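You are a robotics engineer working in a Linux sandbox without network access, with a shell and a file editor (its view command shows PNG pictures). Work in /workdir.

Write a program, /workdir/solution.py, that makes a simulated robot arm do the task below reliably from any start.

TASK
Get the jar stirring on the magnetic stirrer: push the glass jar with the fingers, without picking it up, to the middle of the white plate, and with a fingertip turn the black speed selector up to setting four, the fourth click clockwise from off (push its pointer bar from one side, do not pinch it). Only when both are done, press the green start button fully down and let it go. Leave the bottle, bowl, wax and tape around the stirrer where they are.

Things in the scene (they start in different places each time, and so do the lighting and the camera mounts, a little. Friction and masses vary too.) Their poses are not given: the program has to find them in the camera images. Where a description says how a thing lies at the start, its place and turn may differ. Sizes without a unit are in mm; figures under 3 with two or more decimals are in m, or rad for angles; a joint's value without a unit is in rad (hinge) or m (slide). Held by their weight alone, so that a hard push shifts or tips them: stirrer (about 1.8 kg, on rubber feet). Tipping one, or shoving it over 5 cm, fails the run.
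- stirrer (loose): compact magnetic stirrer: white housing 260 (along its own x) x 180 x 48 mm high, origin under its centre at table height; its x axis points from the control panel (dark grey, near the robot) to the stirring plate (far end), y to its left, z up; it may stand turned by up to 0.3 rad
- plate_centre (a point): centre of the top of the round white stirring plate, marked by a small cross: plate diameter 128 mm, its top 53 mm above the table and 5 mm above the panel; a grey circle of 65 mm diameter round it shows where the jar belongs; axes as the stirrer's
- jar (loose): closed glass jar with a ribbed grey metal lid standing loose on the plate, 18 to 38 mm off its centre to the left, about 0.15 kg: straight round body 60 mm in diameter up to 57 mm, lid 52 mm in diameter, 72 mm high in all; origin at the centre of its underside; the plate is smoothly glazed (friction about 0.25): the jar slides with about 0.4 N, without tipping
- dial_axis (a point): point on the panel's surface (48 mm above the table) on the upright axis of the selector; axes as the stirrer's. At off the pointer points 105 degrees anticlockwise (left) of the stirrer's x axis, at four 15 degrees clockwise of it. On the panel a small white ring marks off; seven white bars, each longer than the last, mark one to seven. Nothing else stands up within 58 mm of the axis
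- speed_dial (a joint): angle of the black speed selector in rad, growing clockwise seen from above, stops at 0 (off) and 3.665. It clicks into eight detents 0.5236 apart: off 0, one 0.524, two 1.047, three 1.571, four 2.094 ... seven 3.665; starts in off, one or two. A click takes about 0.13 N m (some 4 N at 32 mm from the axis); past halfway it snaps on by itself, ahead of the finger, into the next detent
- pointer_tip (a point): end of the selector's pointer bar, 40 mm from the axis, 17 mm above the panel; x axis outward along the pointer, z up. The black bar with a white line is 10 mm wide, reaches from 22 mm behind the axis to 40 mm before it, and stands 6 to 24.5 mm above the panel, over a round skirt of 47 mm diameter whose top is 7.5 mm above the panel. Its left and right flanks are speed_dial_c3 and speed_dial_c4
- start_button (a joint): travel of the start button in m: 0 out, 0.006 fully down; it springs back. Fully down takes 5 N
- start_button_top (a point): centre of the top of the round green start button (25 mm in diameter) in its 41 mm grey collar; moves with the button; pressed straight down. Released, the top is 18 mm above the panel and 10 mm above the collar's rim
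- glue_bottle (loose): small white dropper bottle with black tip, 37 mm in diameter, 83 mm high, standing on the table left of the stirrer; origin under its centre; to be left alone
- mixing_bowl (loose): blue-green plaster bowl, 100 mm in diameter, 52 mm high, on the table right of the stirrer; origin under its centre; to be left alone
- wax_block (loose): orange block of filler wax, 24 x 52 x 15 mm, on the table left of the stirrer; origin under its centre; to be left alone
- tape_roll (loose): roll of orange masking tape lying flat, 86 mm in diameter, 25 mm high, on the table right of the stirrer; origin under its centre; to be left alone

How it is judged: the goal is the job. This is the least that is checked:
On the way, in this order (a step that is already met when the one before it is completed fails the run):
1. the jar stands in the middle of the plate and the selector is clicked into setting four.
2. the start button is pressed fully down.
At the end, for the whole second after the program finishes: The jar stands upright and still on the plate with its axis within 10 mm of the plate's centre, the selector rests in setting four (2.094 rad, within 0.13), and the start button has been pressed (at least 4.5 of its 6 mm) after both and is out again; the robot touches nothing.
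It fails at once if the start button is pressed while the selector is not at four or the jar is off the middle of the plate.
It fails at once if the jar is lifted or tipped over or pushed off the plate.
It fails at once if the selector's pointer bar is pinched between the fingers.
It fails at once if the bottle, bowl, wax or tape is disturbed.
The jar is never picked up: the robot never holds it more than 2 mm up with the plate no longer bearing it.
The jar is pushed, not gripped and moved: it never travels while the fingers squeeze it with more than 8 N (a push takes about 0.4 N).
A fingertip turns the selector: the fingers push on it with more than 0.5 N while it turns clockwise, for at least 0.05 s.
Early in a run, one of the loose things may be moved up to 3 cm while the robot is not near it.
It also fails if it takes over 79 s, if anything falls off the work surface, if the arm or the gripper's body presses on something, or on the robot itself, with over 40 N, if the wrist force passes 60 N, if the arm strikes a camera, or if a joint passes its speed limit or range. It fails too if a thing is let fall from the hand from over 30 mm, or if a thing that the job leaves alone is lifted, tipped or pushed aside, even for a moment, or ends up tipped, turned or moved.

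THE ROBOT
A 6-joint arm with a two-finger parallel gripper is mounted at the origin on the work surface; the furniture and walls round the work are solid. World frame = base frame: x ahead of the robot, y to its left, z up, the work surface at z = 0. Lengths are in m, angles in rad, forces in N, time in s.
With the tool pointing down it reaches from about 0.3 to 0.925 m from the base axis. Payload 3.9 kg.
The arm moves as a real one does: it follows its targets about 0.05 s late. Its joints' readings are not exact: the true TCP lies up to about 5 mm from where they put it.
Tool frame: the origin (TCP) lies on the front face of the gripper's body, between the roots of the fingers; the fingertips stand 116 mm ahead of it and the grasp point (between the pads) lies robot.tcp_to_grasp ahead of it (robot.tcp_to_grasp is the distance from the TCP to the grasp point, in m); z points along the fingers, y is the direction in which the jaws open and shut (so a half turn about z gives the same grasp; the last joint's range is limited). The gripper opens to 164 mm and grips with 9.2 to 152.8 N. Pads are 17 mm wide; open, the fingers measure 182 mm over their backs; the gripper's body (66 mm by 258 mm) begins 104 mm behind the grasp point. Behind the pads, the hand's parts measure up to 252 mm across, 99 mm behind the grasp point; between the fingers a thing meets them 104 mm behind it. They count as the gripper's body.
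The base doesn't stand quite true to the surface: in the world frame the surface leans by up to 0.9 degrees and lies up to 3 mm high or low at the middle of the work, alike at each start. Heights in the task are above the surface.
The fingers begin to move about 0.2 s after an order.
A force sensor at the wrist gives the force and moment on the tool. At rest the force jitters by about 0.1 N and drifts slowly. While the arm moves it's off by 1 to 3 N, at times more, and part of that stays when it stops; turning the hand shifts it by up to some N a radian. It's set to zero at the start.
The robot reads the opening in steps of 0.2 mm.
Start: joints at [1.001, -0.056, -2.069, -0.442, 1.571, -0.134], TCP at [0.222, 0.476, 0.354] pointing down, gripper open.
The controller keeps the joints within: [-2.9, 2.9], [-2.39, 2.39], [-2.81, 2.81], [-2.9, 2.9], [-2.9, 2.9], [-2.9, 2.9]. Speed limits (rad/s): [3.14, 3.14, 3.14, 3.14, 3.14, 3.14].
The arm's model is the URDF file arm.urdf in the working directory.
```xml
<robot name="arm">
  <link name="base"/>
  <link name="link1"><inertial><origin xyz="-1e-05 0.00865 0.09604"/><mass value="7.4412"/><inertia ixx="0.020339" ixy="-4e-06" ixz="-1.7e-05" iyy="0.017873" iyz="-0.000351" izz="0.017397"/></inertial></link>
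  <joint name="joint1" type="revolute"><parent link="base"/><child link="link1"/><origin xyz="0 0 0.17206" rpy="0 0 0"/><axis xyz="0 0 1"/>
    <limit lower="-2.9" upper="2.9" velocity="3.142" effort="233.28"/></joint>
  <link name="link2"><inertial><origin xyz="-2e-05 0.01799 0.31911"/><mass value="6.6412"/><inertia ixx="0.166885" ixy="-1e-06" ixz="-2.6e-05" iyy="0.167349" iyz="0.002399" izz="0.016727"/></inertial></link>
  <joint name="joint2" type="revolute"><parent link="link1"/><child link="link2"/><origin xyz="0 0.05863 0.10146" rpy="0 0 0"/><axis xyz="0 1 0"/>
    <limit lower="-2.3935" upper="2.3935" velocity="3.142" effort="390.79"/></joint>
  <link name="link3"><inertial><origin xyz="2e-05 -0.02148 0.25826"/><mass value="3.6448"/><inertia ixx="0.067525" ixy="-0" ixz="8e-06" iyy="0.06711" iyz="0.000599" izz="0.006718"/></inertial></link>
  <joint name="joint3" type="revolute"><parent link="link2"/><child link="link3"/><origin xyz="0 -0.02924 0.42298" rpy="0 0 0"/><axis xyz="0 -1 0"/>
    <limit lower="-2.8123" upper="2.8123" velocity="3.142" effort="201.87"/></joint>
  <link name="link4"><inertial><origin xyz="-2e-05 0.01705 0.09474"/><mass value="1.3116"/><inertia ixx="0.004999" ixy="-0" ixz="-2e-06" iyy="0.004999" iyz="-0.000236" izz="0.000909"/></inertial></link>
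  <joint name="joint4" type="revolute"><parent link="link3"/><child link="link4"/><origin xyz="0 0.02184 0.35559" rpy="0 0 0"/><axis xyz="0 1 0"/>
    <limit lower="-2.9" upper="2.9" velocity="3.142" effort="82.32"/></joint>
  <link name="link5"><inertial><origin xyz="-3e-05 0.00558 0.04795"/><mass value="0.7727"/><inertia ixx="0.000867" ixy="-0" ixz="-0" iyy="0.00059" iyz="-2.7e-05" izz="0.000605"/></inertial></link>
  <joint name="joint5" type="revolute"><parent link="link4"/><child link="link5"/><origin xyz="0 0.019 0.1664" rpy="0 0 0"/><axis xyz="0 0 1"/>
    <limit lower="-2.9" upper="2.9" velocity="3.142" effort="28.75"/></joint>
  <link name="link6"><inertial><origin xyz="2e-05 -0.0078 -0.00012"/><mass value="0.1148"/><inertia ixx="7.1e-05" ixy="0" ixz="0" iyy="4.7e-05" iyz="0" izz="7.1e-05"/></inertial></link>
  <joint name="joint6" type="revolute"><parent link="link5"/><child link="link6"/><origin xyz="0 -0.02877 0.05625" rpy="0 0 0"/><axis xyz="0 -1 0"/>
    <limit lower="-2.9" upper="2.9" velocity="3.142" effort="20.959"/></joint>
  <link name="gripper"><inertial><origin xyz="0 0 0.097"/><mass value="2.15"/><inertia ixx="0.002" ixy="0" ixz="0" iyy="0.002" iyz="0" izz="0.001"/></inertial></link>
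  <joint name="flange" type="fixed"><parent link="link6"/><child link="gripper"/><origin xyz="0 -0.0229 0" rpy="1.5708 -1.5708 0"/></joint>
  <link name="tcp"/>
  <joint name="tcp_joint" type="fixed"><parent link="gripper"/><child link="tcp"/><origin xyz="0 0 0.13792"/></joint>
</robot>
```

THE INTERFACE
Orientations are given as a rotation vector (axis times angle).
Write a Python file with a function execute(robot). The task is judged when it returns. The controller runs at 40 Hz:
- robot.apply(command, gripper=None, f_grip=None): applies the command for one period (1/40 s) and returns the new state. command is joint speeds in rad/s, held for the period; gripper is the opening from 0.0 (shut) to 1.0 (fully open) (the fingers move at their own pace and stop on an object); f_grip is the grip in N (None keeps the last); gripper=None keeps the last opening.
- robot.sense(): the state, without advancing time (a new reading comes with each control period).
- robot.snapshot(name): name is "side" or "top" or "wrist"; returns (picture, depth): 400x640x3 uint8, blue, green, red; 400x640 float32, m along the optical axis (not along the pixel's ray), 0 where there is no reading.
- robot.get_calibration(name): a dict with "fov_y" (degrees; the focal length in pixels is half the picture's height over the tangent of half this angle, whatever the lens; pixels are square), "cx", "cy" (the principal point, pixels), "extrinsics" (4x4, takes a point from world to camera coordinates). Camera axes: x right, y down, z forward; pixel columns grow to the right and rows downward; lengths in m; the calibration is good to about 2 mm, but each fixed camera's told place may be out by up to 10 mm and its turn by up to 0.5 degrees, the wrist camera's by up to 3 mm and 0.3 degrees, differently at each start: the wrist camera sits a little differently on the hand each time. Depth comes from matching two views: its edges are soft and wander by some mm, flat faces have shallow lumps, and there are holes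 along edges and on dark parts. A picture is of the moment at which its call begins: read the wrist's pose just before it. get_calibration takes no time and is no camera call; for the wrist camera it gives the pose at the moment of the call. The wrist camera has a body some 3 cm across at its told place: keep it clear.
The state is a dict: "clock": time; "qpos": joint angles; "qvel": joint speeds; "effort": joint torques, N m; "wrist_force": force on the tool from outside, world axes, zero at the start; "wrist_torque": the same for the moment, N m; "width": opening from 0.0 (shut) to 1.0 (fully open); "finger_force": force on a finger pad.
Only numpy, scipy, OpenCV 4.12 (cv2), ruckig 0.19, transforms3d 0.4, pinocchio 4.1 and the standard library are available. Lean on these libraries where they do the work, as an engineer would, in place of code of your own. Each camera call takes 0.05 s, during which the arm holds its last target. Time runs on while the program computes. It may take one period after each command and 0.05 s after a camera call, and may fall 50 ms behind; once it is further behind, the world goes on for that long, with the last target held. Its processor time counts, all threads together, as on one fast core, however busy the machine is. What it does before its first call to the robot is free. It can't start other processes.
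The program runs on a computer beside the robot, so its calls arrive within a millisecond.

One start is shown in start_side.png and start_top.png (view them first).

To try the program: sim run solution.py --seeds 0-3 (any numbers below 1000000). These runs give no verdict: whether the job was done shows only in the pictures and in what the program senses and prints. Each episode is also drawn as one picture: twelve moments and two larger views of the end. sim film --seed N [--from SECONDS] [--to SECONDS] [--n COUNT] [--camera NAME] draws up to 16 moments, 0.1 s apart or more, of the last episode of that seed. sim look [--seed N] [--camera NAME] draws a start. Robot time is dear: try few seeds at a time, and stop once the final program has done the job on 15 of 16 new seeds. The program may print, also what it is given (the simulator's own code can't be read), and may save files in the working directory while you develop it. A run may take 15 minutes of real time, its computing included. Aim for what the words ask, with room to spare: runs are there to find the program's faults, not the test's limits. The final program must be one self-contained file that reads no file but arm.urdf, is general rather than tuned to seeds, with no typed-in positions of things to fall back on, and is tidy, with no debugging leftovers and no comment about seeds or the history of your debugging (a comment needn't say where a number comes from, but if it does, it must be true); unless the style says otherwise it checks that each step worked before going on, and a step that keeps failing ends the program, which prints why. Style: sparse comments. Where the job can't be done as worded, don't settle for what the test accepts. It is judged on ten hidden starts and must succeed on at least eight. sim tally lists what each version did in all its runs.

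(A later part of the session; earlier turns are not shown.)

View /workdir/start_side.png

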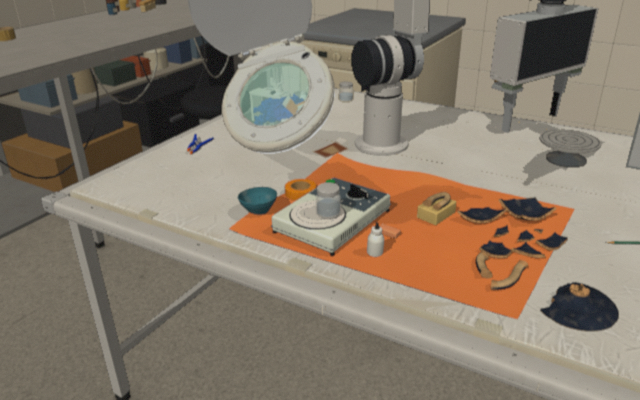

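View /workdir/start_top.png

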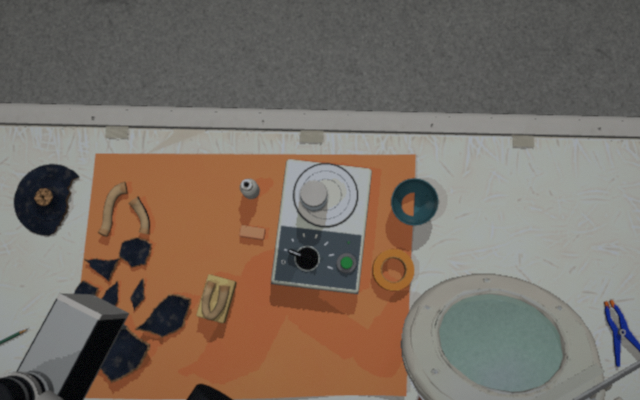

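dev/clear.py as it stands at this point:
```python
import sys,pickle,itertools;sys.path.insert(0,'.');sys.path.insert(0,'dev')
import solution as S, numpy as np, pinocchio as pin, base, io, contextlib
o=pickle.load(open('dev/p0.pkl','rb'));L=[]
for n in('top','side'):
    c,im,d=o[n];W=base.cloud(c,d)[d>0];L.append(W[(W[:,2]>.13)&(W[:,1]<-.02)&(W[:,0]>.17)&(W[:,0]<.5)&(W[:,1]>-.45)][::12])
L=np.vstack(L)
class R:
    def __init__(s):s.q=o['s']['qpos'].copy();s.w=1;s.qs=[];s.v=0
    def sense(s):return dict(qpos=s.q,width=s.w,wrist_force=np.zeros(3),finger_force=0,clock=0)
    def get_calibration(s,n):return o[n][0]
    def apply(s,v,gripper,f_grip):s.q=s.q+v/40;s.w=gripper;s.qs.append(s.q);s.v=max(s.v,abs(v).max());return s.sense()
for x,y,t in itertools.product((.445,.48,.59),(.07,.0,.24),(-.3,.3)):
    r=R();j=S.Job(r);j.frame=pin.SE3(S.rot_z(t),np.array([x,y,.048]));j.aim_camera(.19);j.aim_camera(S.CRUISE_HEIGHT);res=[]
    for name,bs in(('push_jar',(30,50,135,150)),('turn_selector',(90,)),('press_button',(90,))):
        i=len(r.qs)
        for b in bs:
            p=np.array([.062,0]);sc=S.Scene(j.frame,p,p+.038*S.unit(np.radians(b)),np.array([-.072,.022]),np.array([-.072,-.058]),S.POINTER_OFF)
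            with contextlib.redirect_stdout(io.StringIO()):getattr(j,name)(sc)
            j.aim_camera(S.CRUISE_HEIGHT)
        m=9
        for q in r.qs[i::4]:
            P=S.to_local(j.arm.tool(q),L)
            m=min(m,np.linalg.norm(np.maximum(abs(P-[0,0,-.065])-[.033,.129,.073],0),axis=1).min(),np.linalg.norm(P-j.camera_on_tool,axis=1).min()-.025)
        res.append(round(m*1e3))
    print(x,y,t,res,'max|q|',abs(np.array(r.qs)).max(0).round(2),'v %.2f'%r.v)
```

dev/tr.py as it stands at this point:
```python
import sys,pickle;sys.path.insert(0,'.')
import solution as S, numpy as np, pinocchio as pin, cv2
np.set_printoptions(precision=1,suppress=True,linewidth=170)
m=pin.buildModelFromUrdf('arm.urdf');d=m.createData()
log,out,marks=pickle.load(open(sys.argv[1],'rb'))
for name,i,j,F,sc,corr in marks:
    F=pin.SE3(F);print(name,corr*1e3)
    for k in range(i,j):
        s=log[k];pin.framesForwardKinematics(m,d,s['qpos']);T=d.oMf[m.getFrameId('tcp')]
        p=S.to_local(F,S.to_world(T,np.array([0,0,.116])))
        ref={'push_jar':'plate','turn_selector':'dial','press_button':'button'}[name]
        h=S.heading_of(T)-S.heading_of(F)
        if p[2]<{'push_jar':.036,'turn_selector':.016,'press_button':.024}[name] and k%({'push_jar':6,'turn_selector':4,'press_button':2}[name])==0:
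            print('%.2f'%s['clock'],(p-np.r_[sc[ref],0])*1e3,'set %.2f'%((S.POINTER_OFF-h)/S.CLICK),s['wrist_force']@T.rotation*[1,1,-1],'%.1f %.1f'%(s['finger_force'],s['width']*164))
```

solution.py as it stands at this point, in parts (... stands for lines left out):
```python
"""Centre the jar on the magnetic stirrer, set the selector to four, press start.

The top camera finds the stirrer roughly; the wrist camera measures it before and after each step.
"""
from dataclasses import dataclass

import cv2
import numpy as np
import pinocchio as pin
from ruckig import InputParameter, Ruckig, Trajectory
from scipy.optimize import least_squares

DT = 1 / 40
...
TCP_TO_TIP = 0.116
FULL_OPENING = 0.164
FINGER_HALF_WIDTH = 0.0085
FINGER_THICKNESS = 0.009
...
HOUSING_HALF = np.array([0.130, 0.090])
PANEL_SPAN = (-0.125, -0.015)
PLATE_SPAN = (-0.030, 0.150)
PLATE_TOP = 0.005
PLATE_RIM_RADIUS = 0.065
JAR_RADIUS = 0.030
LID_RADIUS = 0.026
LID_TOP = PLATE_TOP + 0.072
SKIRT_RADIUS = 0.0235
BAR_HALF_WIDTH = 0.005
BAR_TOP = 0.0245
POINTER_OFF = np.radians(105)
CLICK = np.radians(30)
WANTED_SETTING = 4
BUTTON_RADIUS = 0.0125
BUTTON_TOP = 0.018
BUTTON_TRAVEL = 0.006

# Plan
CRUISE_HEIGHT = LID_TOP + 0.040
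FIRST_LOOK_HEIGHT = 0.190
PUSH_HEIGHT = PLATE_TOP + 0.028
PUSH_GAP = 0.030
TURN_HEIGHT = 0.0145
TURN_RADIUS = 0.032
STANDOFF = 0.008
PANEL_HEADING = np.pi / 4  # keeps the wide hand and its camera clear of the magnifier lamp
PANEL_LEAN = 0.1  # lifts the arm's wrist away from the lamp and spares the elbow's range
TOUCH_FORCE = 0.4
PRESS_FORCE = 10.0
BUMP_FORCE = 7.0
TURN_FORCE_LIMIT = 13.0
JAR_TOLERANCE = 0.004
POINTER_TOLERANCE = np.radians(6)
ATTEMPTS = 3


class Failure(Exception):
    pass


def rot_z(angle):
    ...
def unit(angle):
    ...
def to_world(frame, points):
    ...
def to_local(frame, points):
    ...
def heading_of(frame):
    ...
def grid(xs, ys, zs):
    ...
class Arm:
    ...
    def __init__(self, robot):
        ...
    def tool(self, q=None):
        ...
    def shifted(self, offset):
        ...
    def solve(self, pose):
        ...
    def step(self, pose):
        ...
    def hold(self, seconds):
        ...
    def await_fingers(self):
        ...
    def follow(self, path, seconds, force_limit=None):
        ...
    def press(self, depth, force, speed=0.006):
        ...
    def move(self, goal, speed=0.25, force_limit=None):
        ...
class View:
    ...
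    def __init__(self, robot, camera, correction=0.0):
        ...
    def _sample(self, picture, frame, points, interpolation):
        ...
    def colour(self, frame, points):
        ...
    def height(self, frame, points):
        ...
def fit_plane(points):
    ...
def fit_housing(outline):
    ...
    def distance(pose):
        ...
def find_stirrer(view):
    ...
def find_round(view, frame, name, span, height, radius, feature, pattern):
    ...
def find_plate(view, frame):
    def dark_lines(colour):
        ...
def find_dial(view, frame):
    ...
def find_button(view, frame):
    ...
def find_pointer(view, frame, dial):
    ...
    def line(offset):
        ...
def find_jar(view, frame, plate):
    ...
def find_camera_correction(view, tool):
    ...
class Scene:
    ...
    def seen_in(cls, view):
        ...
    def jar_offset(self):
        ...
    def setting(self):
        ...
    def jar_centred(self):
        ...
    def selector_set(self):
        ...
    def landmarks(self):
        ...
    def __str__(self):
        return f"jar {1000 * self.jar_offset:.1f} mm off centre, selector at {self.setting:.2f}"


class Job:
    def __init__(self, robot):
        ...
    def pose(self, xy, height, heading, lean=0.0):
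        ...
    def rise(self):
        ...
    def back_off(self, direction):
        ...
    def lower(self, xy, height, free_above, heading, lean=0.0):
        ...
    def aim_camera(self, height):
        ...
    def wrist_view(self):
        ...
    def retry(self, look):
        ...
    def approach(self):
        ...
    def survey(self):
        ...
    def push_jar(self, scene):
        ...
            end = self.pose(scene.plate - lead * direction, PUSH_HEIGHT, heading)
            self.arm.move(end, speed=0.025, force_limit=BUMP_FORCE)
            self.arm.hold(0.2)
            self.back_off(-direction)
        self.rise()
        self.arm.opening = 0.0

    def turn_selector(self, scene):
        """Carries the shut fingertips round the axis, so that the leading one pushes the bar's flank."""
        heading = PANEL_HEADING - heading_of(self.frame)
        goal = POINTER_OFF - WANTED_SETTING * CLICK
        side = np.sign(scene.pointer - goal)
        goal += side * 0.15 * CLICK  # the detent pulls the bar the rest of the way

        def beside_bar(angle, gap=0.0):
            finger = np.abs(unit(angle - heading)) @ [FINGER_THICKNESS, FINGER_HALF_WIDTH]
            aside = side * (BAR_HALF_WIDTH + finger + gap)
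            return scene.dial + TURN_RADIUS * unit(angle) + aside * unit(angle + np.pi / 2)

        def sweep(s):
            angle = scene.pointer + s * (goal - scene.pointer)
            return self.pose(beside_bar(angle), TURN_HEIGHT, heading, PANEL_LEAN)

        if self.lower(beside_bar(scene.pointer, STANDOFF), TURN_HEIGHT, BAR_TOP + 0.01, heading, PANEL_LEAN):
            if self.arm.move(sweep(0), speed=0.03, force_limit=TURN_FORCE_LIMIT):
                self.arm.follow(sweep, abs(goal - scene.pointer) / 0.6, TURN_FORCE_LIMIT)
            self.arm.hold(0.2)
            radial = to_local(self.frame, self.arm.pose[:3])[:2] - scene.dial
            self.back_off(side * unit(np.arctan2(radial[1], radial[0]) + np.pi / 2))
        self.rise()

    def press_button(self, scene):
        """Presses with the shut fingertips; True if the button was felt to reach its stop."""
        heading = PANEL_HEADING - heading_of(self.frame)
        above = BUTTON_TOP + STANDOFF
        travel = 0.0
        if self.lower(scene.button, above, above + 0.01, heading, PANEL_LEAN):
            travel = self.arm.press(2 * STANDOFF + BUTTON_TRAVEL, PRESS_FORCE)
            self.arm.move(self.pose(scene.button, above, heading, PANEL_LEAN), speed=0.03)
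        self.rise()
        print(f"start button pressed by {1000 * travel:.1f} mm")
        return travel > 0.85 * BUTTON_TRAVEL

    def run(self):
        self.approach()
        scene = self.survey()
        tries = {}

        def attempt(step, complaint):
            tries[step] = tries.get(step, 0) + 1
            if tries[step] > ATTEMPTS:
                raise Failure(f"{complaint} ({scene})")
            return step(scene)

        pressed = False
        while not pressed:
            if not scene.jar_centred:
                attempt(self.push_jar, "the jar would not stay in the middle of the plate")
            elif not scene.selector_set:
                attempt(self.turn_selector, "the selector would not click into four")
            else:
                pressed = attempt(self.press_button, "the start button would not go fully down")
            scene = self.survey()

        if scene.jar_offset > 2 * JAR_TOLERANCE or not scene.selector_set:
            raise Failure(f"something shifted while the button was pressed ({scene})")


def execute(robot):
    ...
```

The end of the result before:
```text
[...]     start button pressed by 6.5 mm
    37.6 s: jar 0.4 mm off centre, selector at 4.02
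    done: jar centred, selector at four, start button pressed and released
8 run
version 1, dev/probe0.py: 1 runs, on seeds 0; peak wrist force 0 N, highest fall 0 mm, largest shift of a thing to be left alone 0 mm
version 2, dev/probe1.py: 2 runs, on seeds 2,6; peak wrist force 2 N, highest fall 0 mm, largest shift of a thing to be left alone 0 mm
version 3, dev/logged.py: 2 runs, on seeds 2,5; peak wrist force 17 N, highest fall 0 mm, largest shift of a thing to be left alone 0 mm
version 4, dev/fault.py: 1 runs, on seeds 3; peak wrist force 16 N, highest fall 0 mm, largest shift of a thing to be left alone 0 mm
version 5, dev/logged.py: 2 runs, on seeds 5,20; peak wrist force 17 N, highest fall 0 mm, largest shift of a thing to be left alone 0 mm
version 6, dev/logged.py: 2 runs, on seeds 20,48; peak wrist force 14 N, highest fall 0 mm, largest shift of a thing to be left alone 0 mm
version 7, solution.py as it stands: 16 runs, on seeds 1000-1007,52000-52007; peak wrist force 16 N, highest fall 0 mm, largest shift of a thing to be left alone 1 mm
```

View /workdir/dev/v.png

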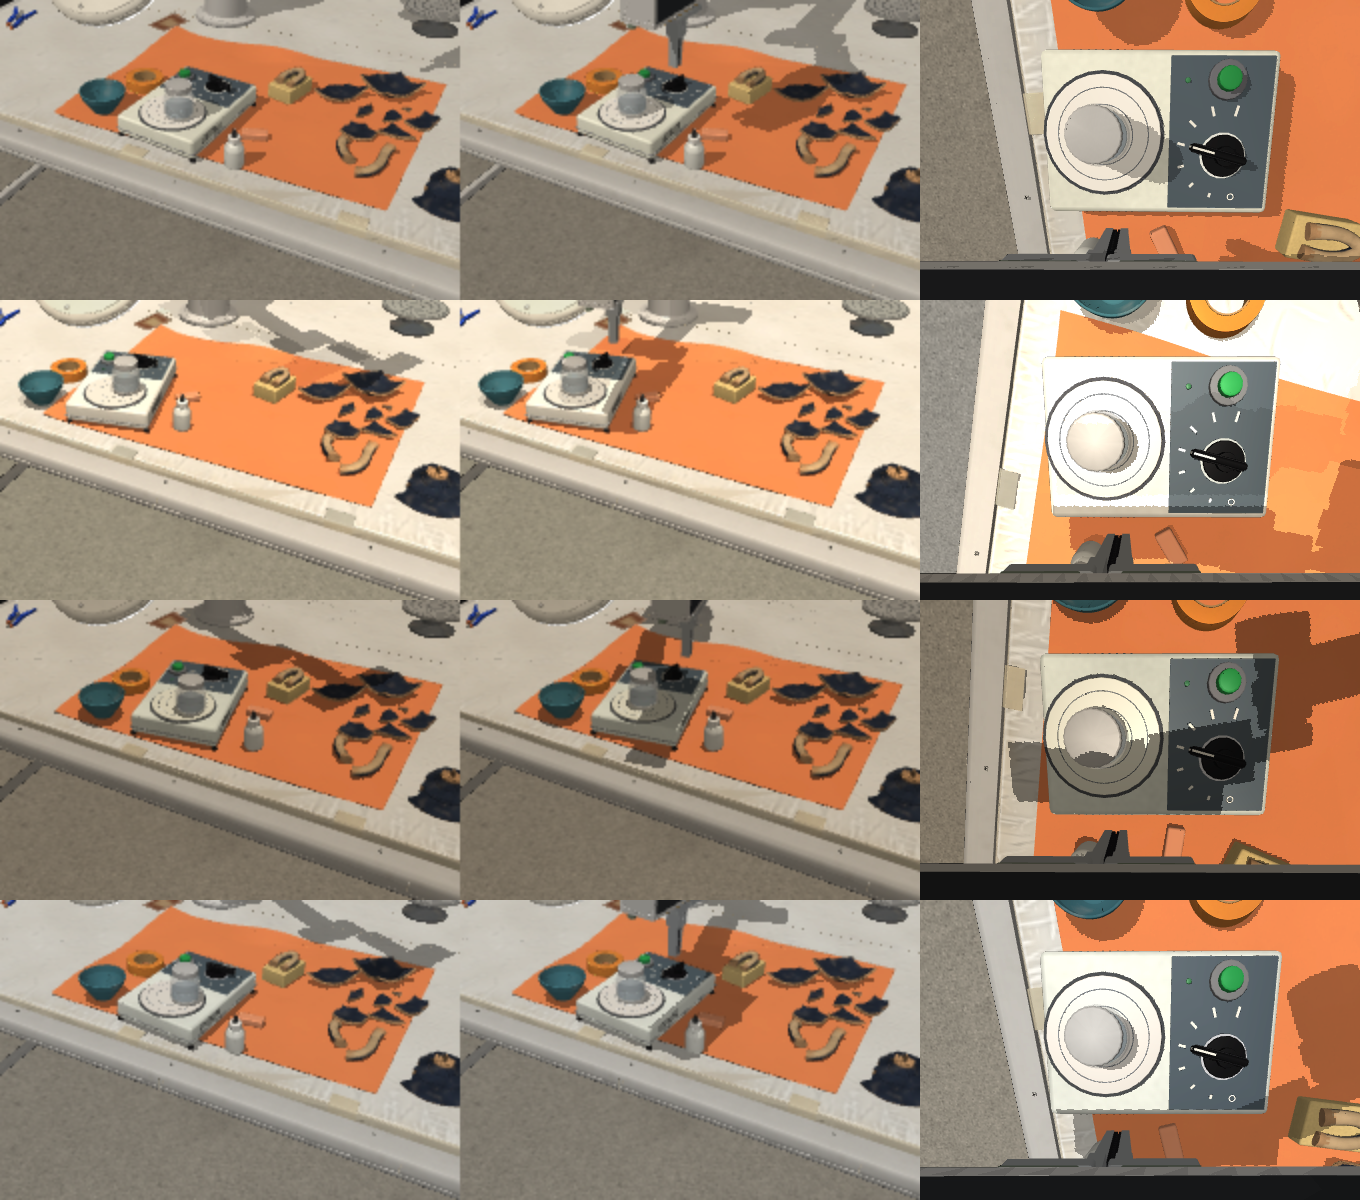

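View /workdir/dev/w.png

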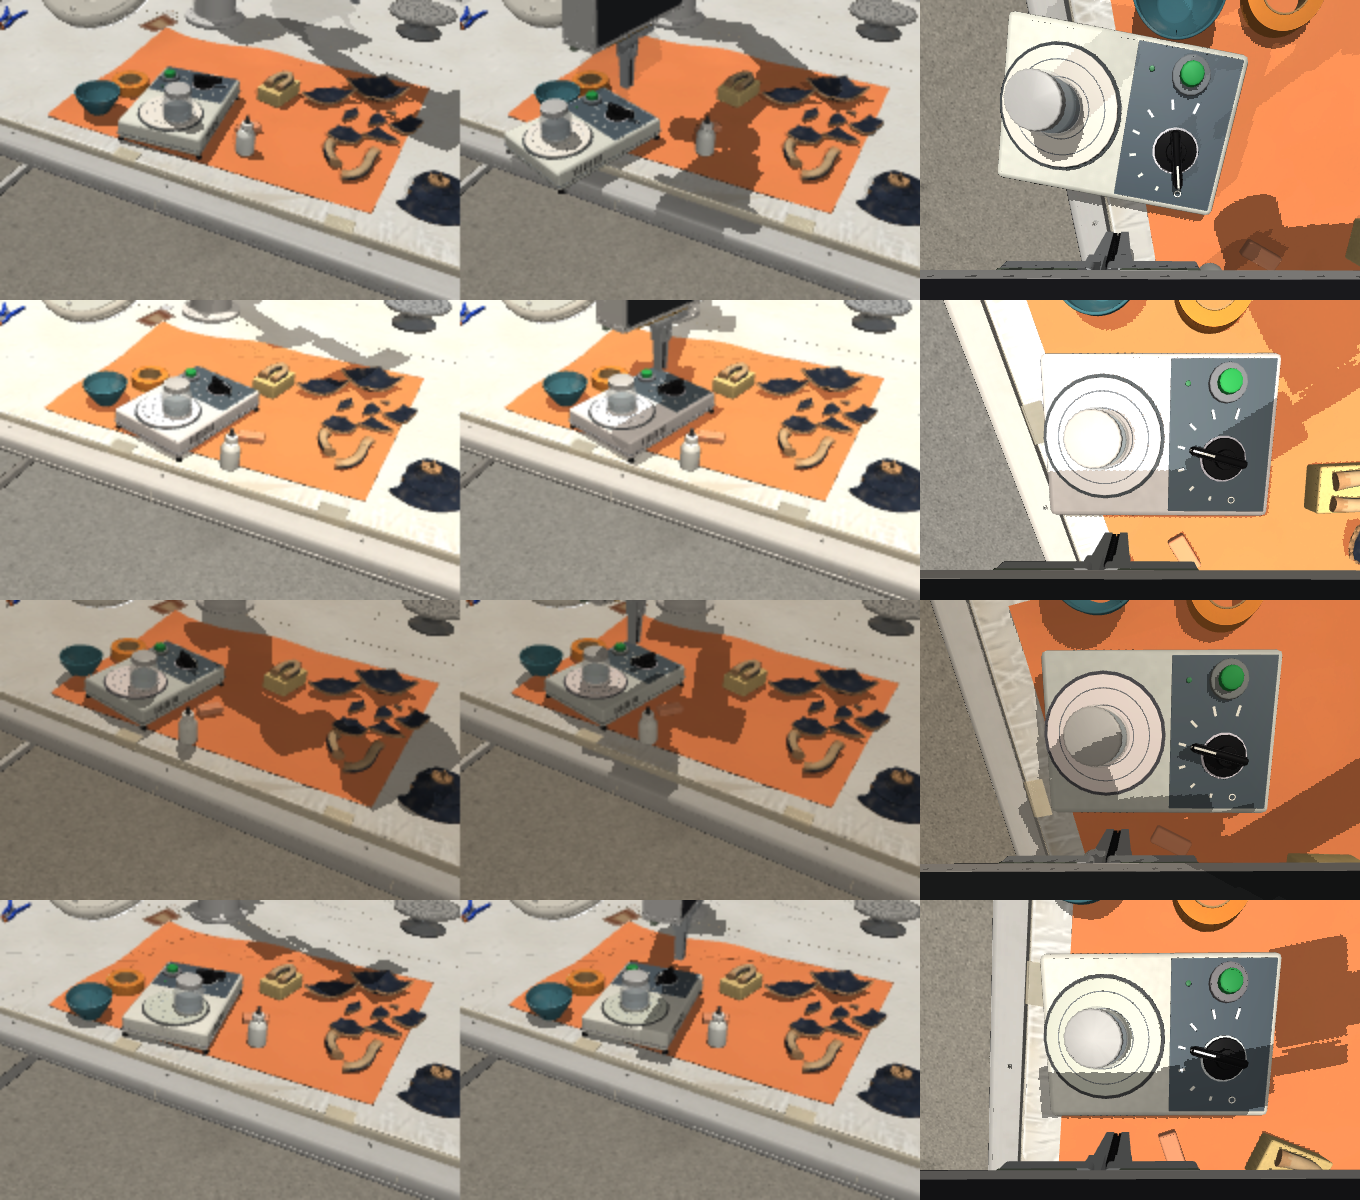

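```bash
cd /workdir; sed 's/^ATTEMPTS = 3/ATTEMPTS = 1/' solution.py | cat - dev/tail.py > dev/logged.py; sim run dev/logged.py --seeds 52004 | tee dev/o.txt; python3 dev/tr.py dev/r_$(grep -oP 'log \K-?\d+' dev/o.txt).pkl | sed -n '/turn_sel/,$p'; sim film --seed 52004 --from 17.5 --to 23.5 --n 12 --camera wrist
```

```text
seed 52004: ran (27.89 s, 0.24 s of it while the program computed)
  peaks (forces smoothed over 0.04 s; joint_speed as a share of its limit): {'wrist_N': 5.29, 'joint_speed': 0.46}
  printed:
    4.2 s: jar 30.8 mm off centre, selector at 0.00
    13.1 s: jar 1.9 mm off centre, selector at 0.00
    26.6 s: jar 1.5 mm off centre, selector at 0.02
    stopped: the selector would not click into four (jar 1.5 mm off centre, selector at 0.02)
    log 11969
seed 52004 drawn, picture: /workdir/pics/film_27_52004.png
1 run
turn_selector [ 1.3 -0.6  0. ]
17.22 [-31.5  24.6  15. ] set 2.17 [-0.3 -0.3  0.1] 0.0 0.5
17.32 [-31.4  24.7  14.8] set 2.17 [-0.  -0.1  0.3] 0.0 0.5
17.42 [-31.4  24.7  14.8] set 2.17 [-0.1 -0.1  0.3] 0.0 0.5
17.52 [-31.4  24.7  14.8] set 2.17 [ 0.  -0.1  0.4] 0.0 0.5
17.62 [-31.4  24.7  14.8] set 2.17 [-0.1 -0.   0.3] 0.0 0.5
17.72 [-31.5  24.7  14.6] set 2.17 [-0.2 -0.3  0. ] 0.0 0.5
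17.82 [-30.1  25.1  14.6] set 2.17 [-0.4 -0.1 -0.1] 0.0 0.5
17.92 [-27.8  25.7  14.7] set 2.17 [-0.3 -0.4  0.2] 0.0 0.5
18.02 [-25.6  26.2  14.8] set 2.17 [-0.4 -0.   0.2] 0.0 0.5
18.12 [-24.1  26.6  14.8] set 2.17 [ 0.5 -0.5 -0.7] 0.0 0.5
18.22 [-23.7  26.7  14.8] set 2.17 [-0.2 -0.7 -0.3] 0.1 0.5
18.32 [-23.8  26.7  14.8] set 2.17 [-0.2 -0.8 -0.2] 0.1 0.5
18.42 [-23.8  26.7  14.8] set 2.17 [-0.2 -0.7 -0.2] 0.1 0.5
18.52 [-23.8  26.7  14.8] set 2.17 [-0.4 -0.8 -0.4] 0.1 0.5
18.62 [-23.6  26.9  14.9] set 2.17 [-0.8 -0.5 -0.4] 0.3 0.5
18.72 [-23.2  27.3  14.8] set 2.17 [-2.6  0.1  0.2] 1.0 0.5
18.82 [-22.3  28.   14.6] set 2.17 [-5.4  0.4  0.8] 2.1 0.5
18.92 [-20.8  29.1  14.6] set 2.17 [-4.8 -0.6  1.2] 2.1 0.5
19.02 [-19.1  30.6  14.7] set 2.17 [-4.5 -0.8  0. ] 2.0 0.5
19.12 [-17.3  31.9  14.7] set 2.17 [-4.3 -0.9  0.6] 2.1 0.5
19.22 [-15.4  33.   14.8] set 2.17 [-3.6 -1.8  0.5] 2.1 0.5
19.32 [-13.4  34.   14.8] set 2.17 [-3.9 -2.4  0.4] 2.2 0.5
19.42 [-11.3  34.8  14.8] set 2.17 [-4.2 -2.9 -0.5] 2.2 0.5
19.52 [-9.1 35.4 14.8] set 2.17 [-4.2 -2.7  0.2] 2.2 0.5
19.62 [-6.9 35.9 14.9] set 2.17 [-3.4 -3.1  0.9] 2.2 0.5
19.72 [-4.5 36.4 14.9] set 2.17 [-3.1 -3.1  0.8] 2.2 0.5
19.82 [-2.3 36.8 14.9] set 2.17 [-4.1 -2.7 -0. ] 2.2 0.5
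19.92 [ 0.  37.  14.9] set 2.17 [-3.3 -4.1  0.9] 2.2 0.5
20.02 [ 2.5 36.8 14.9] set 2.17 [-3.1 -4.6  0.4] 2.2 0.5
20.12 [ 5.  36.3 15. ] set 2.17 [-2.6 -4.8  1.1] 2.1 0.5
20.22 [ 7.4 35.7 15. ] set 2.17 [-2.9 -4.2  0.6] 2.1 0.5
20.32 [ 9.8 34.9 15. ] set 2.17 [-3.  -4.8  1. ] 2.1 0.5
20.42 [12.2 33.8 15. ] set 2.17 [-2.3 -4.5  1.4] 2.0 0.5
20.52 [14.5 32.6 15. ] set 2.17 [-1.6 -4.1  1.4] 1.9 0.5
20.62 [16.7 31.4 15. ] set 2.17 [-1.8 -4.4  1.2] 1.8 0.5
20.72 [18.2 30.7 14.9] set 2.17 [-1.4 -5.1  2. ] 2.1 0.5
20.82 [19.7 29.9 14.9] set 2.17 [-2.  -4.9  2. ] 2.0 0.5
20.92 [21.3 29.1 14.9] set 2.17 [-1.9 -4.9  2.2] 2.0 0.5
21.02 [22.8 28.1 14.9] set 2.17 [-1.4 -5.1  2. ] 1.9 0.5
21.12 [24.3 27.  14.9] set 2.17 [-1.1 -4.9  1.6] 1.9 0.5
21.22 [25.7 25.8 14.9] set 2.17 [-1.2 -4.7  1.2] 1.8 0.5
21.32 [27.1 24.5 14.8] set 2.17 [-1.4 -5.2  1.3] 1.9 0.5
21.42 [28.5 23.  14.8] set 2.17 [-0.8 -4.7  0.9] 1.6 0.5
21.52 [29.8 21.5 14.8] set 2.17 [-1.6 -5.3  0.7] 1.7 0.5
21.62 [31.  19.8 14.8] set 2.17 [-1.  -4.6  0.8] 1.6 0.5
21.72 [32.2 18.  14.8] set 2.17 [-1.4 -4.6  0.4] 1.6 0.5
21.82 [33.2 16.1 14.9] set 2.17 [-1.4 -4.5  0.4] 1.6 0.5
21.92 [34.1 14.2 14.9] set 2.17 [-1.4 -4.3  0.5] 1.6 0.5
22.02 [34.8 12.5 14.9] set 2.17 [-1.6 -4.4  0.3] 1.6 0.5
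22.12 [35.1 11.5 14.9] set 2.17 [-1.1 -4.6  0.1] 1.6 0.5
22.22 [35.2 11.1 14.9] set 2.17 [-1.3 -4.3  0.1] 1.6 0.5
22.32 [35.2 11.1 14.9] set 2.17 [-1.3 -4.5  0.2] 1.6 0.5
22.42 [35.2 11.1 14.9] set 2.17 [-1.4 -4.4  0.1] 1.6 0.5
22.52 [35.2 11.2 14.9] set 2.17 [-1.4 -4.4  0.1] 1.6 0.5
22.62 [35.2 11.2 14.9] set 2.17 [-1.5 -3.7 -0. ] 1.6 0.5
22.72 [34.9 11.7 14.9] set 2.17 [-2.9  0.2  0.3] 1.0 0.5
22.82 [34.3 13.8 14.8] set 2.17 [-1.1 -0.1 -0.5] 0.4 0.5
22.92 [33.6 16.7 14.8] set 2.17 [-0.4  0.2  0.5] 0.1 0.5
23.02 [33.3 18.3 14.9] set 2.17 [-0.1  0.1  0.3] 0.1 0.5
23.12 [33.2 18.7 14.9] set 2.17 [-0.5  0.   0.4] 0.1 0.5
23.22 [33.3 18.8 15.5] set 2.17 [ 0.4  0.  -0.5] 0.1 0.5
picture: /workdir/pics/part_2_52004.png
```

View /workdir/pics/part_2_52004.png

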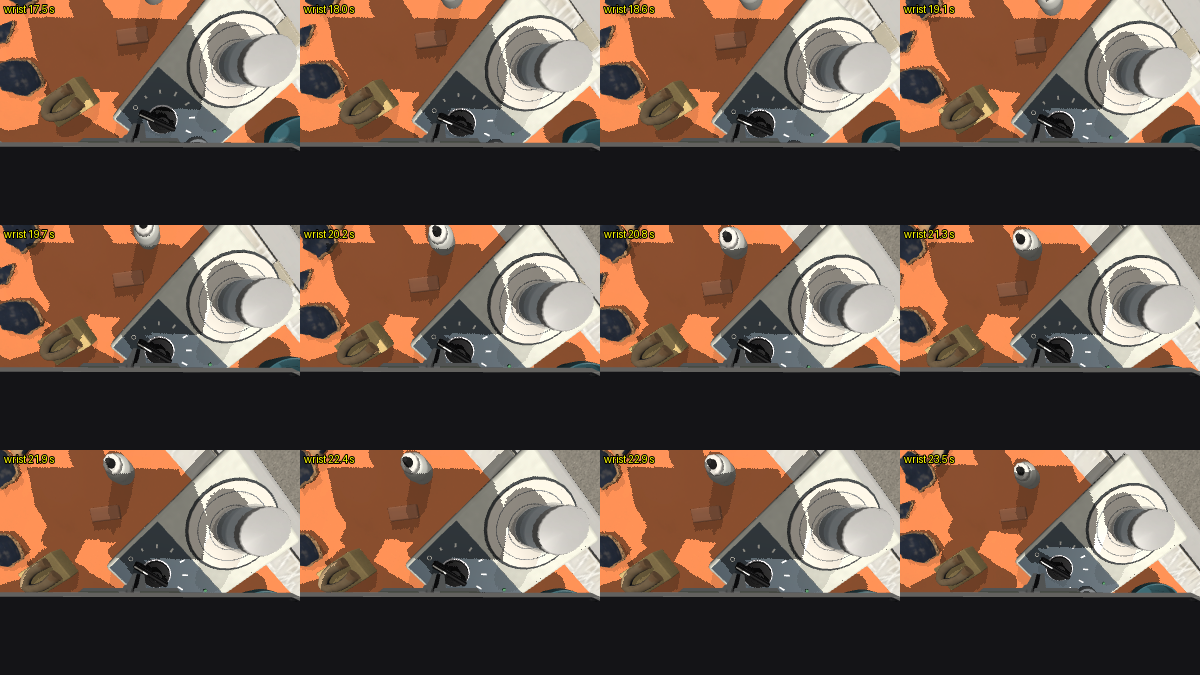

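```bash
cd /workdir; python3 - <<'E'
s=open('solution.py').read()
def rep(a,b):
    global s
    assert a in s,a
    s=s.replace(a,b)
a=s.index("    def turn_selector");b=s.index("    def press_button")
s=s[:a]+'''    def turn_selector(self, scene):
        """Pushes the bar click by click with the back of one fingertip, and stops if a click is not felt.

        The stirrer may slide at little more than a click's force. So the finger pushes at the bar's very
        end, where the least force is needed, and sinks as it goes, so that its friction loads the feet.
        """
        clicks = WANTED_SETTING - round(scene.setting)
        side = 1 if clicks > 0 else -1

        def at_bar_end(turned, gap=0.0):
            angle = scene.pointer - side * turned * CLICK
            heading = min(angle - side * TURN_SKEW, TURN_HEADING_LIMIT - heading_of(self.frame))
            corner = scene.dial + BAR_LENGTH * unit(angle) + side * BAR_HALF_WIDTH * unit(angle + np.pi / 2)
            return corner + side * (FINGER_THICKNESS + gap) * unit(heading + np.pi / 2), heading

        def stroke(click, s):
            xy, heading = at_bar_end(click + s - TURN_SHORTFALL)
            return self.pose(xy, TURN_HEIGHT - s * TURN_SINK, heading, PANEL_LEAN)

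        xy, heading = at_bar_end(0, STANDOFF)
        if self.lower(xy, TURN_HEIGHT, BAR_TOP + 0.01, heading, PANEL_LEAN):
            for click in range(abs(clicks)):
                self.arm.move(stroke(click, 0), speed=0.04)
                finished = self.arm.follow(partial(stroke, click), 0.55, TURN_FORCE_LIMIT)
                self.arm.hold(0.2)
                if not finished or self.arm.state["finger_force"] > 2 * TOUCH_FORCE:
                    print("the selector did not snap on")
                    break
            self.back_off(side * unit(self.arm.pose[3] - heading_of(self.frame) + np.pi / 2))
        self.rise()

'''+s[b:]
rep("from dataclasses import dataclass\n","from dataclasses import dataclass\nfrom functools import partial\n")
rep("BAR_HALF_WIDTH = 0.005\n","BAR_LENGTH = 0.040\nBAR_HALF_WIDTH = 0.005\n")
rep("TURN_HEIGHT = 0.0145\nTURN_RADIUS = 0.032\n","""TURN_HEIGHT = 0.017
TURN_SINK = 0.007
TURN_SKEW = np.radians(8)
TURN_SHORTFALL = 0.2  # share of each click that is left to the detent
TURN_HEADING_LIMIT = np.radians(95)
""")
rep("PANEL_HEADING = np.pi / 4  # keeps the wide hand and its camera clear of the magnifier lamp\n","")
rep("TURN_HEADING_LIMIT = np.radians(95)\nSTANDOFF = 0.008\n","""STANDOFF = 0.008
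TURN_HEADING_LIMIT = np.radians(95)  # this and the next keep the wide hand clear of the magnifier lamp
PRESS_HEADING = np.radians(45)
""")
rep("PANEL_HEADING","PRESS_HEADING")
rep("ATTEMPTS = 3\n","SLIDE_LIMIT = 0.012\nATTEMPTS = 3\n")
rep('''        pressed = False
        while not pressed:''','''        pressed, dial_start = False, None
        while not pressed:''')
rep('''                attempt(self.turn_selector,''','''                dial = to_world(scene.frame, np.r_[scene.dial, 0])
                dial_start = dial if dial_start is None else dial_start
                if np.linalg.norm(dial - dial_start) > SLIDE_LIMIT:
                    raise Failure(f"the stirrer slides on the table instead of the selector turning ({scene})")
                attempt(self.turn_selector,''')
rep('''        return f"jar {1000 * self.jar_offset:.1f} mm off centre, selector at {self.setting:.2f}"''',
'''        x, y = 1000 * self.frame.translation[:2]
        return (f"stirrer at ({x:.0f}, {y:.0f}) mm, jar {1000 * self.jar_offset:.1f} mm off centre, "
                f"selector at {self.setting:.2f}")''')
open('solution.py','w').write(s)
E
sed -i 's/itertools.product((.445,.48,.59),(.07,.0,.24),(-.3,.3))/itertools.product((.45,.48,.51),(.07,.02,-.01),(-.3,0,.3))/' dev/clear.py; python3 dev/clear.py 2>&1 | tail -27
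cat solution.py dev/tail.py > dev/logged.py; sim run dev/logged.py --seeds 52004 | tee dev/o.txt; sed -i "s/'turn_selector':.016/'turn_selector':.019/;s/'turn_selector':4/'turn_selector':3/" dev/tr.py; python3 dev/tr.py dev/r_$(grep -oP 'log \K-?\d+' dev/o.txt).pkl | sed -n '/turn_sel/,/press_b/p'
```

```text
0.45 0.07 -0.3 [80, 72, 62] max|q| [1.   0.36 2.66 1.04 1.59 2.  ] v 1.56
0.45 0.07 0 [76, 56, 56] max|q| [1.   0.36 2.63 1.04 1.59 2.38] v 1.61
0.45 0.07 0.3 [64, 57, 57] max|q| [1.   0.4  2.68 1.05 1.58 2.45] v 1.67
0.45 0.02 -0.3 [47, 31, 28] max|q| [1.   0.35 2.66 1.04 1.58 1.9 ] v 1.57
0.45 0.02 0 [35, 23, 23] max|q| [1.   0.37 2.66 1.05 1.57 2.29] v 1.62
0.45 0.02 0.3 [37, 39, 25] max|q| [1.   0.43 2.7  1.05 1.57 2.37] v 1.67
0.45 -0.01 -0.3 [29, 10, 10] max|q| [1.   0.35 2.66 1.04 1.57 1.84] v 1.58
0.45 -0.01 0 [20, 18, 3] max|q| [1.   0.38 2.67 1.05 1.57 2.24] v 1.62
0.45 -0.01 0.3 [24, 23, 4] max|q| [1.   0.44 2.71 1.05 1.57 2.31] v 1.66
0.48 0.07 -0.3 [102, 89, 84] max|q| [1.   0.41 2.58 1.01 1.59 1.99] v 1.55
0.48 0.07 0 [91, 75, 77] max|q| [1.   0.41 2.56 1.02 1.59 2.37] v 1.59
0.48 0.07 0.3 [86, 81, 78] max|q| [1.   0.39 2.61 1.03 1.58 2.45] v 1.65
0.48 0.02 -0.3 [68, 51, 49] max|q| [1.   0.41 2.59 1.02 1.58 1.9 ] v 1.56
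0.48 0.02 0 [57, 47, 43] max|q| [1.   0.4  2.59 1.03 1.57 2.29] v 1.60
0.48 0.02 0.3 [61, 51, 45] max|q| [1.   0.38 2.64 1.04 1.57 2.36] v 1.65
0.48 -0.01 -0.3 [49, 33, 30] max|q| [1.   0.4  2.58 1.02 1.57 1.85] v 1.57
0.48 -0.01 0 [44, 40, 24] max|q| [1.   0.4  2.6  1.03 1.57 2.24] v 1.61
0.48 -0.01 0.3 [48, 21, 26] max|q| [1.   0.37 2.64 1.04 1.57 2.31] v 1.65
0.51 0.07 -0.3 [123, 107, 105] max|q| [1.   0.46 2.51 0.99 1.59 1.99] v 1.54
0.51 0.07 0 [110, 97, 98] max|q| [1.   0.46 2.49 1.   1.58 2.37] v 1.58
0.51 0.07 0.3 [108, 98, 100] max|q| [1.   0.44 2.54 1.01 1.58 2.44] v 1.63
0.51 0.02 -0.3 [90, 72, 70] max|q| [1.   0.46 2.51 1.   1.58 1.9 ] v 1.55
0.51 0.02 0 [80, 74, 64] max|q| [1.   0.45 2.52 1.01 1.57 2.29] v 1.59
0.51 0.02 0.3 [86, 48, 66] max|q| [1.   0.43 2.57 1.02 1.57 2.36] v 1.63
0.51 -0.01 -0.3 [72, 57, 50] max|q| [1.   0.46 2.5  1.   1.57 1.85] v 1.56
0.51 -0.01 0 [68, 48, 44] max|q| [1.   0.45 2.53 1.01 1.57 2.24] v 1.59
0.51 -0.01 0.3 [71, 18, 46] max|q| [1.   0.42 2.57 1.02 1.57 2.31] v 1.63
seed 52004: ran (42.31 s, 0.06 s of it while the program computed)
  peaks (forces smoothed over 0.04 s; joint_speed as a share of its limit): {'wrist_N': 14.51, 'joint_speed': 0.5}
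  printed:
    4.0 s: stirrer at (529, 158) mm, jar 30.9 mm off centre, selector at 0.02
    12.9 s: stirrer at (528, 158) mm, jar 1.7 mm off centre, selector at 0.02
    29.1 s: stirrer at (529, 158) mm, jar 1.5 mm off centre, selector at 4.02
    start button pressed by 6.6 mm
    41.0 s: stirrer at (529, 158) mm, jar 1.8 mm off centre, selector at 4.02
    done: jar centred, selector at four, start button pressed and released
    log 11969
seed 52004 drawn, picture: /workdir/pics/film_28_52004.png
1 run
turn_selector [ 1.5 -0.6  0. ]
17.48 [-31.4  37.7  18.6] set 0.52 [-0.2 -0.4 -0.2] 0.0 0.5
17.55 [-31.3  37.7  17.6] set 0.52 [-0.1  0.  -0.2] 0.0 0.5
17.62 [-31.3  37.7  17.3] set 0.52 [-0.  -0.  -0.2] 0.0 0.5
17.70 [-31.2  37.8  17.3] set 0.52 [ 0.1 -0.1  0.1] 0.0 0.5
17.77 [-31.2  37.8  17.3] set 0.52 [ 0.1 -0.1  0.4] 0.0 0.5
17.85 [-31.4  37.7  17. ] set 0.52 [ 0.3 -0.6 -0.4] 0.0 0.5
17.93 [-30.6  37.5  16.9] set 0.52 [ 0.4 -0.5 -0.2] 0.0 0.5
18.00 [-29.1  37.1  17.1] set 0.52 [-0.3 -0.2  0.5] 0.0 0.5
18.07 [-28.   36.6  17.2] set 0.52 [ 0.4 -0.1  0.1] 0.0 0.5
18.15 [-27.4  36.3  17.3] set 0.52 [ 0.7 -0.4 -0.3] 0.0 0.5
18.23 [-27.3  36.2  17.3] set 0.52 [ 0.5 -0.2 -0.1] 0.0 0.5
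18.30 [-27.3  36.2  17.3] set 0.52 [ 0.6 -0.2 -0.2] 0.0 0.5
18.38 [-27.2  36.1  17.3] set 0.52 [ 0.5 -0.2 -0.3] 0.0 0.5
18.45 [-27.2  36.1  17.3] set 0.52 [ 0.6 -0.5 -0.3] 0.0 0.5
18.52 [-27.1  36.1  17.3] set 0.52 [ 0.6 -0.3 -0.1] 0.0 0.5
18.60 [-26.6  36.1  17.1] set 0.52 [ 0.4 -0.7  0.2] 0.0 0.5
18.68 [-25.6  36.3  16.6] set 0.52 [-0.  -0.3 -0.1] 0.0 0.5
18.75 [-23.7  37.   15.9] set 0.52 [ 0.6 -0.4 -0.4] 0.0 0.5
18.82 [-21.3  37.8  15. ] set 0.52 [-0.  -5.3  4.6] 2.4 0.5
18.90 [-18.4  38.9  14.2] set 0.54 [ 0.7 -3.3  4.3] 1.9 0.5
18.98 [-15.5  40.2  13.2] set 0.67 [ 0.1 -1.5  1.4] 1.1 0.5
19.05 [-12.6  41.2  12.3] set 0.80 [ 0.1 -0.5  0.7] 0.4 0.5
19.12 [-9.9 41.9 11.4] set 0.92 [-0.3  0.1  0.5] 0.0 0.5
19.20 [-7.9 42.4 10.8] set 1.01 [0.3 0.6 0. ] 0.0 0.5
19.27 [-6.7 42.6 10.4] set 1.06 [ 0.6 -0.   0.7] 0.0 0.5
19.35 [-6.2 42.7 10.2] set 1.08 [ 0.  -0.5 -0.6] 0.0 0.5
19.43 [-6.2 42.7 10.3] set 1.08 [-0.1 -0.7 -0.7] 0.0 0.5
19.50 [-6.2 42.8 10.3] set 1.08 [-0.2 -0.7 -0.4] 0.0 0.5
19.57 [-6.2 42.9 10.3] set 1.08 [-0.2 -0.7 -0.6] 0.0 0.5
19.65 [-6.2 42.9 10.3] set 1.08 [-0.3 -0.6 -0.4] 0.0 0.5
19.73 [-6.2 42.9 10.3] set 1.08 [-0.3 -0.5 -0.2] 0.0 0.5
19.80 [-6.2 43.  10.7] set 1.08 [-0.6 -0.3 -0.9] 0.0 0.5
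19.88 [-6.3 43.  11.8] set 1.08 [-0.9 -0.6 -1.1] 0.0 0.5
19.95 [-6.3 43.1 13.6] set 1.08 [ 0.  -0.5 -0.2] 0.0 0.5
20.02 [-6.2 43.1 15.5] set 1.08 [ 0.3 -0.5 -0.5] 0.0 0.5
20.10 [-6.2 43.2 16.8] set 1.08 [ 0.2 -0.6  0.2] 0.0 0.5
20.18 [-6.2 43.2 17.4] set 1.08 [-0.4 -0.2 -0.3] 0.0 0.5
20.25 [-6.3 43.1 17.4] set 1.08 [-0.1 -0.2 -0.4] 0.0 0.5
20.32 [-6.3 43.2 17.4] set 1.08 [-0.3 -0.2 -0.4] 0.0 0.5
20.40 [-6.3 43.2 17.4] set 1.08 [-0.3 -0.2 -0.3] 0.0 0.5
20.48 [-6.3 43.2 17.4] set 1.08 [-0.3  0.  -0.2] 0.0 0.5
20.55 [-6.2 43.2 17.5] set 1.09 [-0.2 -0.3 -0.4] 0.0 0.5
20.62 [-5.5 43.3 17.6] set 1.12 [-0.3 -0.9  0.4] 0.0 0.5
20.70 [-4.3 43.5 17.3] set 1.17 [ 0.4 -1.2  0.4] 0.0 0.5
20.77 [-2.4 43.9 16.5] set 1.27 [-0.1 -1.   1.7] 0.4 0.5
20.85 [-0.1 44.4 15.5] set 1.39 [-2.4 -4.7  3.4] 2.2 0.5
20.93 [ 3.  44.7 14.6] set 1.52 [-1.6 -3.3  2.9] 1.8 0.5
21.00 [ 6.3 44.5 13.8] set 1.66 [ 0.3 -2.6  2.8] 1.3 0.5
21.07 [ 9.4 44.  12.9] set 1.79 [ 0.6 -1.1  0.7] 0.7 0.5
21.15 [12.  43.3 12. ] set 1.91 [ 1.1 -1.3  0.2] 0.1 0.5
21.23 [13.9 42.5 11.3] set 2.00 [-0.2  0.2 -0.5] 0.0 0.5
21.30 [15.1 42.1 10.8] set 2.06 [ 0.6 -0.1 -0.1] 0.0 0.5
21.38 [15.6 41.7 10.7] set 2.08 [ 0.4 -0.3  0.4] 0.0 0.5
21.45 [15.8 41.5 10.6] set 2.08 [ 0.2 -0.8  0.4] 0.0 0.5
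21.52 [15.9 41.3 10.6] set 2.08 [-0.1 -1.1  0.1] 0.0 0.5
21.60 [16.  41.1 10.5] set 2.08 [-0.  -1.1  0.2] 0.0 0.5
21.68 [16.  41.  10.5] set 2.08 [-0.  -1.   0.2] 0.0 0.5
21.75 [16.  40.9 10.5] set 2.08 [-0.2 -1.  -0.3] 0.0 0.5
21.82 [16.2 40.8 10.7] set 2.08 [-0.2 -0.7 -0.3] 0.0 0.5
21.90 [16.  40.8 11.8] set 2.08 [-0.4 -0.3 -0.1] 0.0 0.5
21.98 [16.1 40.8 13.5] set 2.08 [-0.6 -0.4 -0.2] 0.0 0.5
22.05 [16.2 40.8 15.4] set 2.08 [-0.5 -0.2 -0.1] 0.0 0.5
22.12 [16.2 40.8 16.7] set 2.08 [ 0.3 -0.3  0.1] 0.0 0.5
22.20 [16.2 40.8 17.3] set 2.08 [ 0.1 -0.  -0.1] 0.0 0.5
22.27 [16.2 40.8 17.4] set 2.08 [ 0.  -0.5 -0.1] 0.0 0.5
22.35 [16.2 40.8 17.4] set 2.08 [-0.1 -0.4 -0.3] 0.0 0.5
22.43 [16.2 40.8 17.4] set 2.08 [-0.  -0.5 -0.2] 0.0 0.5
22.50 [16.2 40.8 17.4] set 2.08 [ 0.  -0.5 -0.4] 0.0 0.5
22.57 [16.2 40.7 17.4] set 2.09 [-0.1 -0.8 -1. ] 0.0 0.5
22.65 [16.8 40.6 17.6] set 2.11 [-0.6 -0.7  0.2] 0.0 0.5
22.73 [18.  40.  17.3] set 2.17 [-0.2  0.1  0.3] 0.0 0.5
22.80 [19.7 39.2 16.5] set 2.27 [-1.1 -3.2  1.3] 1.1 0.5
22.88 [22.1 38.2 15.7] set 2.39 [-0.2 -4.8  4. ] 2.1 0.5
22.95 [24.9 36.7 14.9] set 2.52 [-0.1 -2.8  2.8] 1.7 0.5
23.02 [27.5 34.9 14. ] set 2.66 [ 1.2 -2.8  2.6] 1.1 0.5
23.10 [29.9 32.8 13.1] set 2.80 [ 0.3 -1.4  2.3] 0.5 0.5
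23.18 [31.7 30.4 12. ] set 2.92 [ 0.2 -0.1  0.2] 0.0 0.5
23.25 [33.  28.7 11.3] set 3.01 [ 0.1  0.1 -0.3] 0.0 0.5
23.32 [33.8 27.8 10.9] set 3.06 [-0.1  0.4 -0.6] 0.0 0.5
23.40 [34.2 27.5 10.7] set 3.08 [-0.4 -0.3 -0.3] 0.0 0.5
23.48 [34.3 27.4 10.6] set 3.08 [-0.6 -0.3 -0.2] 0.0 0.5
23.55 [34.3 27.4 10.6] set 3.08 [-0.6 -0.2 -0.3] 0.0 0.5
23.62 [34.3 27.4 10.5] set 3.08 [-0.7 -0.3 -0.2] 0.0 0.5
23.70 [34.3 27.4 10.5] set 3.08 [-0.7 -0.3 -0.2] 0.0 0.5
23.77 [34.4 27.5 10.5] set 3.08 [-0.8 -0.4 -0.3] 0.0 0.5
23.85 [34.5 27.5 10.7] set 3.08 [-0.5 -0.3 -0.8] 0.0 0.5
23.93 [34.3 27.5 11.7] set 3.08 [-0.2 -0.4 -0.6] 0.0 0.5
24.00 [34.3 27.5 13.5] set 3.08 [-0.4 -0.7  0.1] 0.0 0.5
24.07 [34.4 27.5 15.4] set 3.08 [-0.1  0.1  0.6] 0.0 0.5
24.15 [34.5 27.5 16.7] set 3.08 [ 0.2 -0.1  0.1] 0.0 0.5
24.23 [34.5 27.5 17.4] set 3.08 [ 0.2 -0.5 -0.1] 0.0 0.5
24.30 [34.4 27.5 17.4] set 3.08 [ 0.1 -0.3 -0.3] 0.0 0.5
24.38 [34.4 27.5 17.4] set 3.08 [ 0.  -0.4 -0.3] 0.0 0.5
24.45 [34.4 27.5 17.4] set 3.08 [-0.  -0.2 -0.2] 0.0 0.5
24.52 [34.4 27.5 17.4] set 3.08 [ 0.  -0.5 -0.1] 0.0 0.5
24.60 [34.4 27.5 17.4] set 3.09 [-0.  -0.4  0.1] 0.0 0.5
24.68 [34.7 27.1 17.5] set 3.11 [-0.5 -0.9 -0. ] 0.0 0.5
24.75 [35.4 26.  17.2] set 3.17 [-0.  -0.6  0.1] 0.0 0.5
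24.82 [36.6 24.4 16.6] set 3.27 [-1.1 -2.6  1.3] 0.8 0.5
24.90 [38.1 22.5 15.9] set 3.39 [-3.6 -4.7  3.7] 2.0 0.5
24.98 [39.8 20.  15.1] set 3.53 [-0.8 -3.2  2.2] 1.7 0.5
25.05 [41.2 17.2 14.3] set 3.66 [ 0.2 -3.4  2.9] 1.3 0.5
25.12 [42.3 14.  13.3] set 3.80 [-0.4 -1.6  0.5] 0.6 0.5
25.20 [43.3 11.  12.6] set 3.92 [-1.   0.7  0.1] 0.0 0.5
25.27 [44.2  8.8 12.2] set 4.01 [ 0.5  0.1 -0.4] 0.0 0.5
25.35 [44.6  7.6 11.9] set 4.06 [ 0.2 -0.8 -0.6] 0.0 0.5
25.43 [44.5  7.1 11.5] set 4.09 [-0.1 -0.7  0. ] 0.0 0.5
25.50 [44.2  7.  11.2] set 4.09 [-0.5 -0.1  0.1] 0.0 0.5
25.57 [44.  7. 11.] set 4.09 [-0.5 -0.4  0.2] 0.0 0.5
25.65 [43.9  7.  10.8] set 4.09 [-0.6 -0.7  0.6] 0.0 0.5
25.73 [43.7  6.9 10.6] set 4.09 [-0.2 -0.4  0.6] 0.0 0.5
25.80 [43.7  6.9 10.5] set 4.09 [-0.4 -0.3  0.8] 0.0 0.5
25.88 [43.6  7.  10.2] set 4.09 [-0.1  0.1  0.4] 0.0 0.5
25.95 [43.5  8.   9.9] set 4.09 [-0.4 -0.3 -0.4] 0.0 0.5
26.02 [44.3  9.7 10. ] set 4.09 [-0.1 -0.3 -0. ] 0.0 0.5
26.10 [45.  11.5 10.1] set 4.09 [ 0.1 -0.3  0.2] 0.0 0.5
26.18 [45.6 13.1 10.2] set 4.09 [-0.1 -0.1 -0.3] 0.0 0.5
26.25 [45.8 14.1 10.3] set 4.09 [-0.2 -0.6 -0.4] 0.0 0.5
26.32 [45.9 14.3 10.3] set 4.09 [-0.3  0.1 -0.4] 0.0 0.5
26.40 [45.9 14.4 10.3] set 4.09 [-0.2  0.  -0.4] 0.0 0.5
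26.48 [45.5 14.4 10.7] set 4.09 [ 0.1 -0.1 -1.4] 0.0 0.5
26.55 [45.1 14.4 14.2] set 4.09 [ 0.7  0.2 -1.5] 0.0 0.5
press_button [ 1.5 -0.6  0. ]
```

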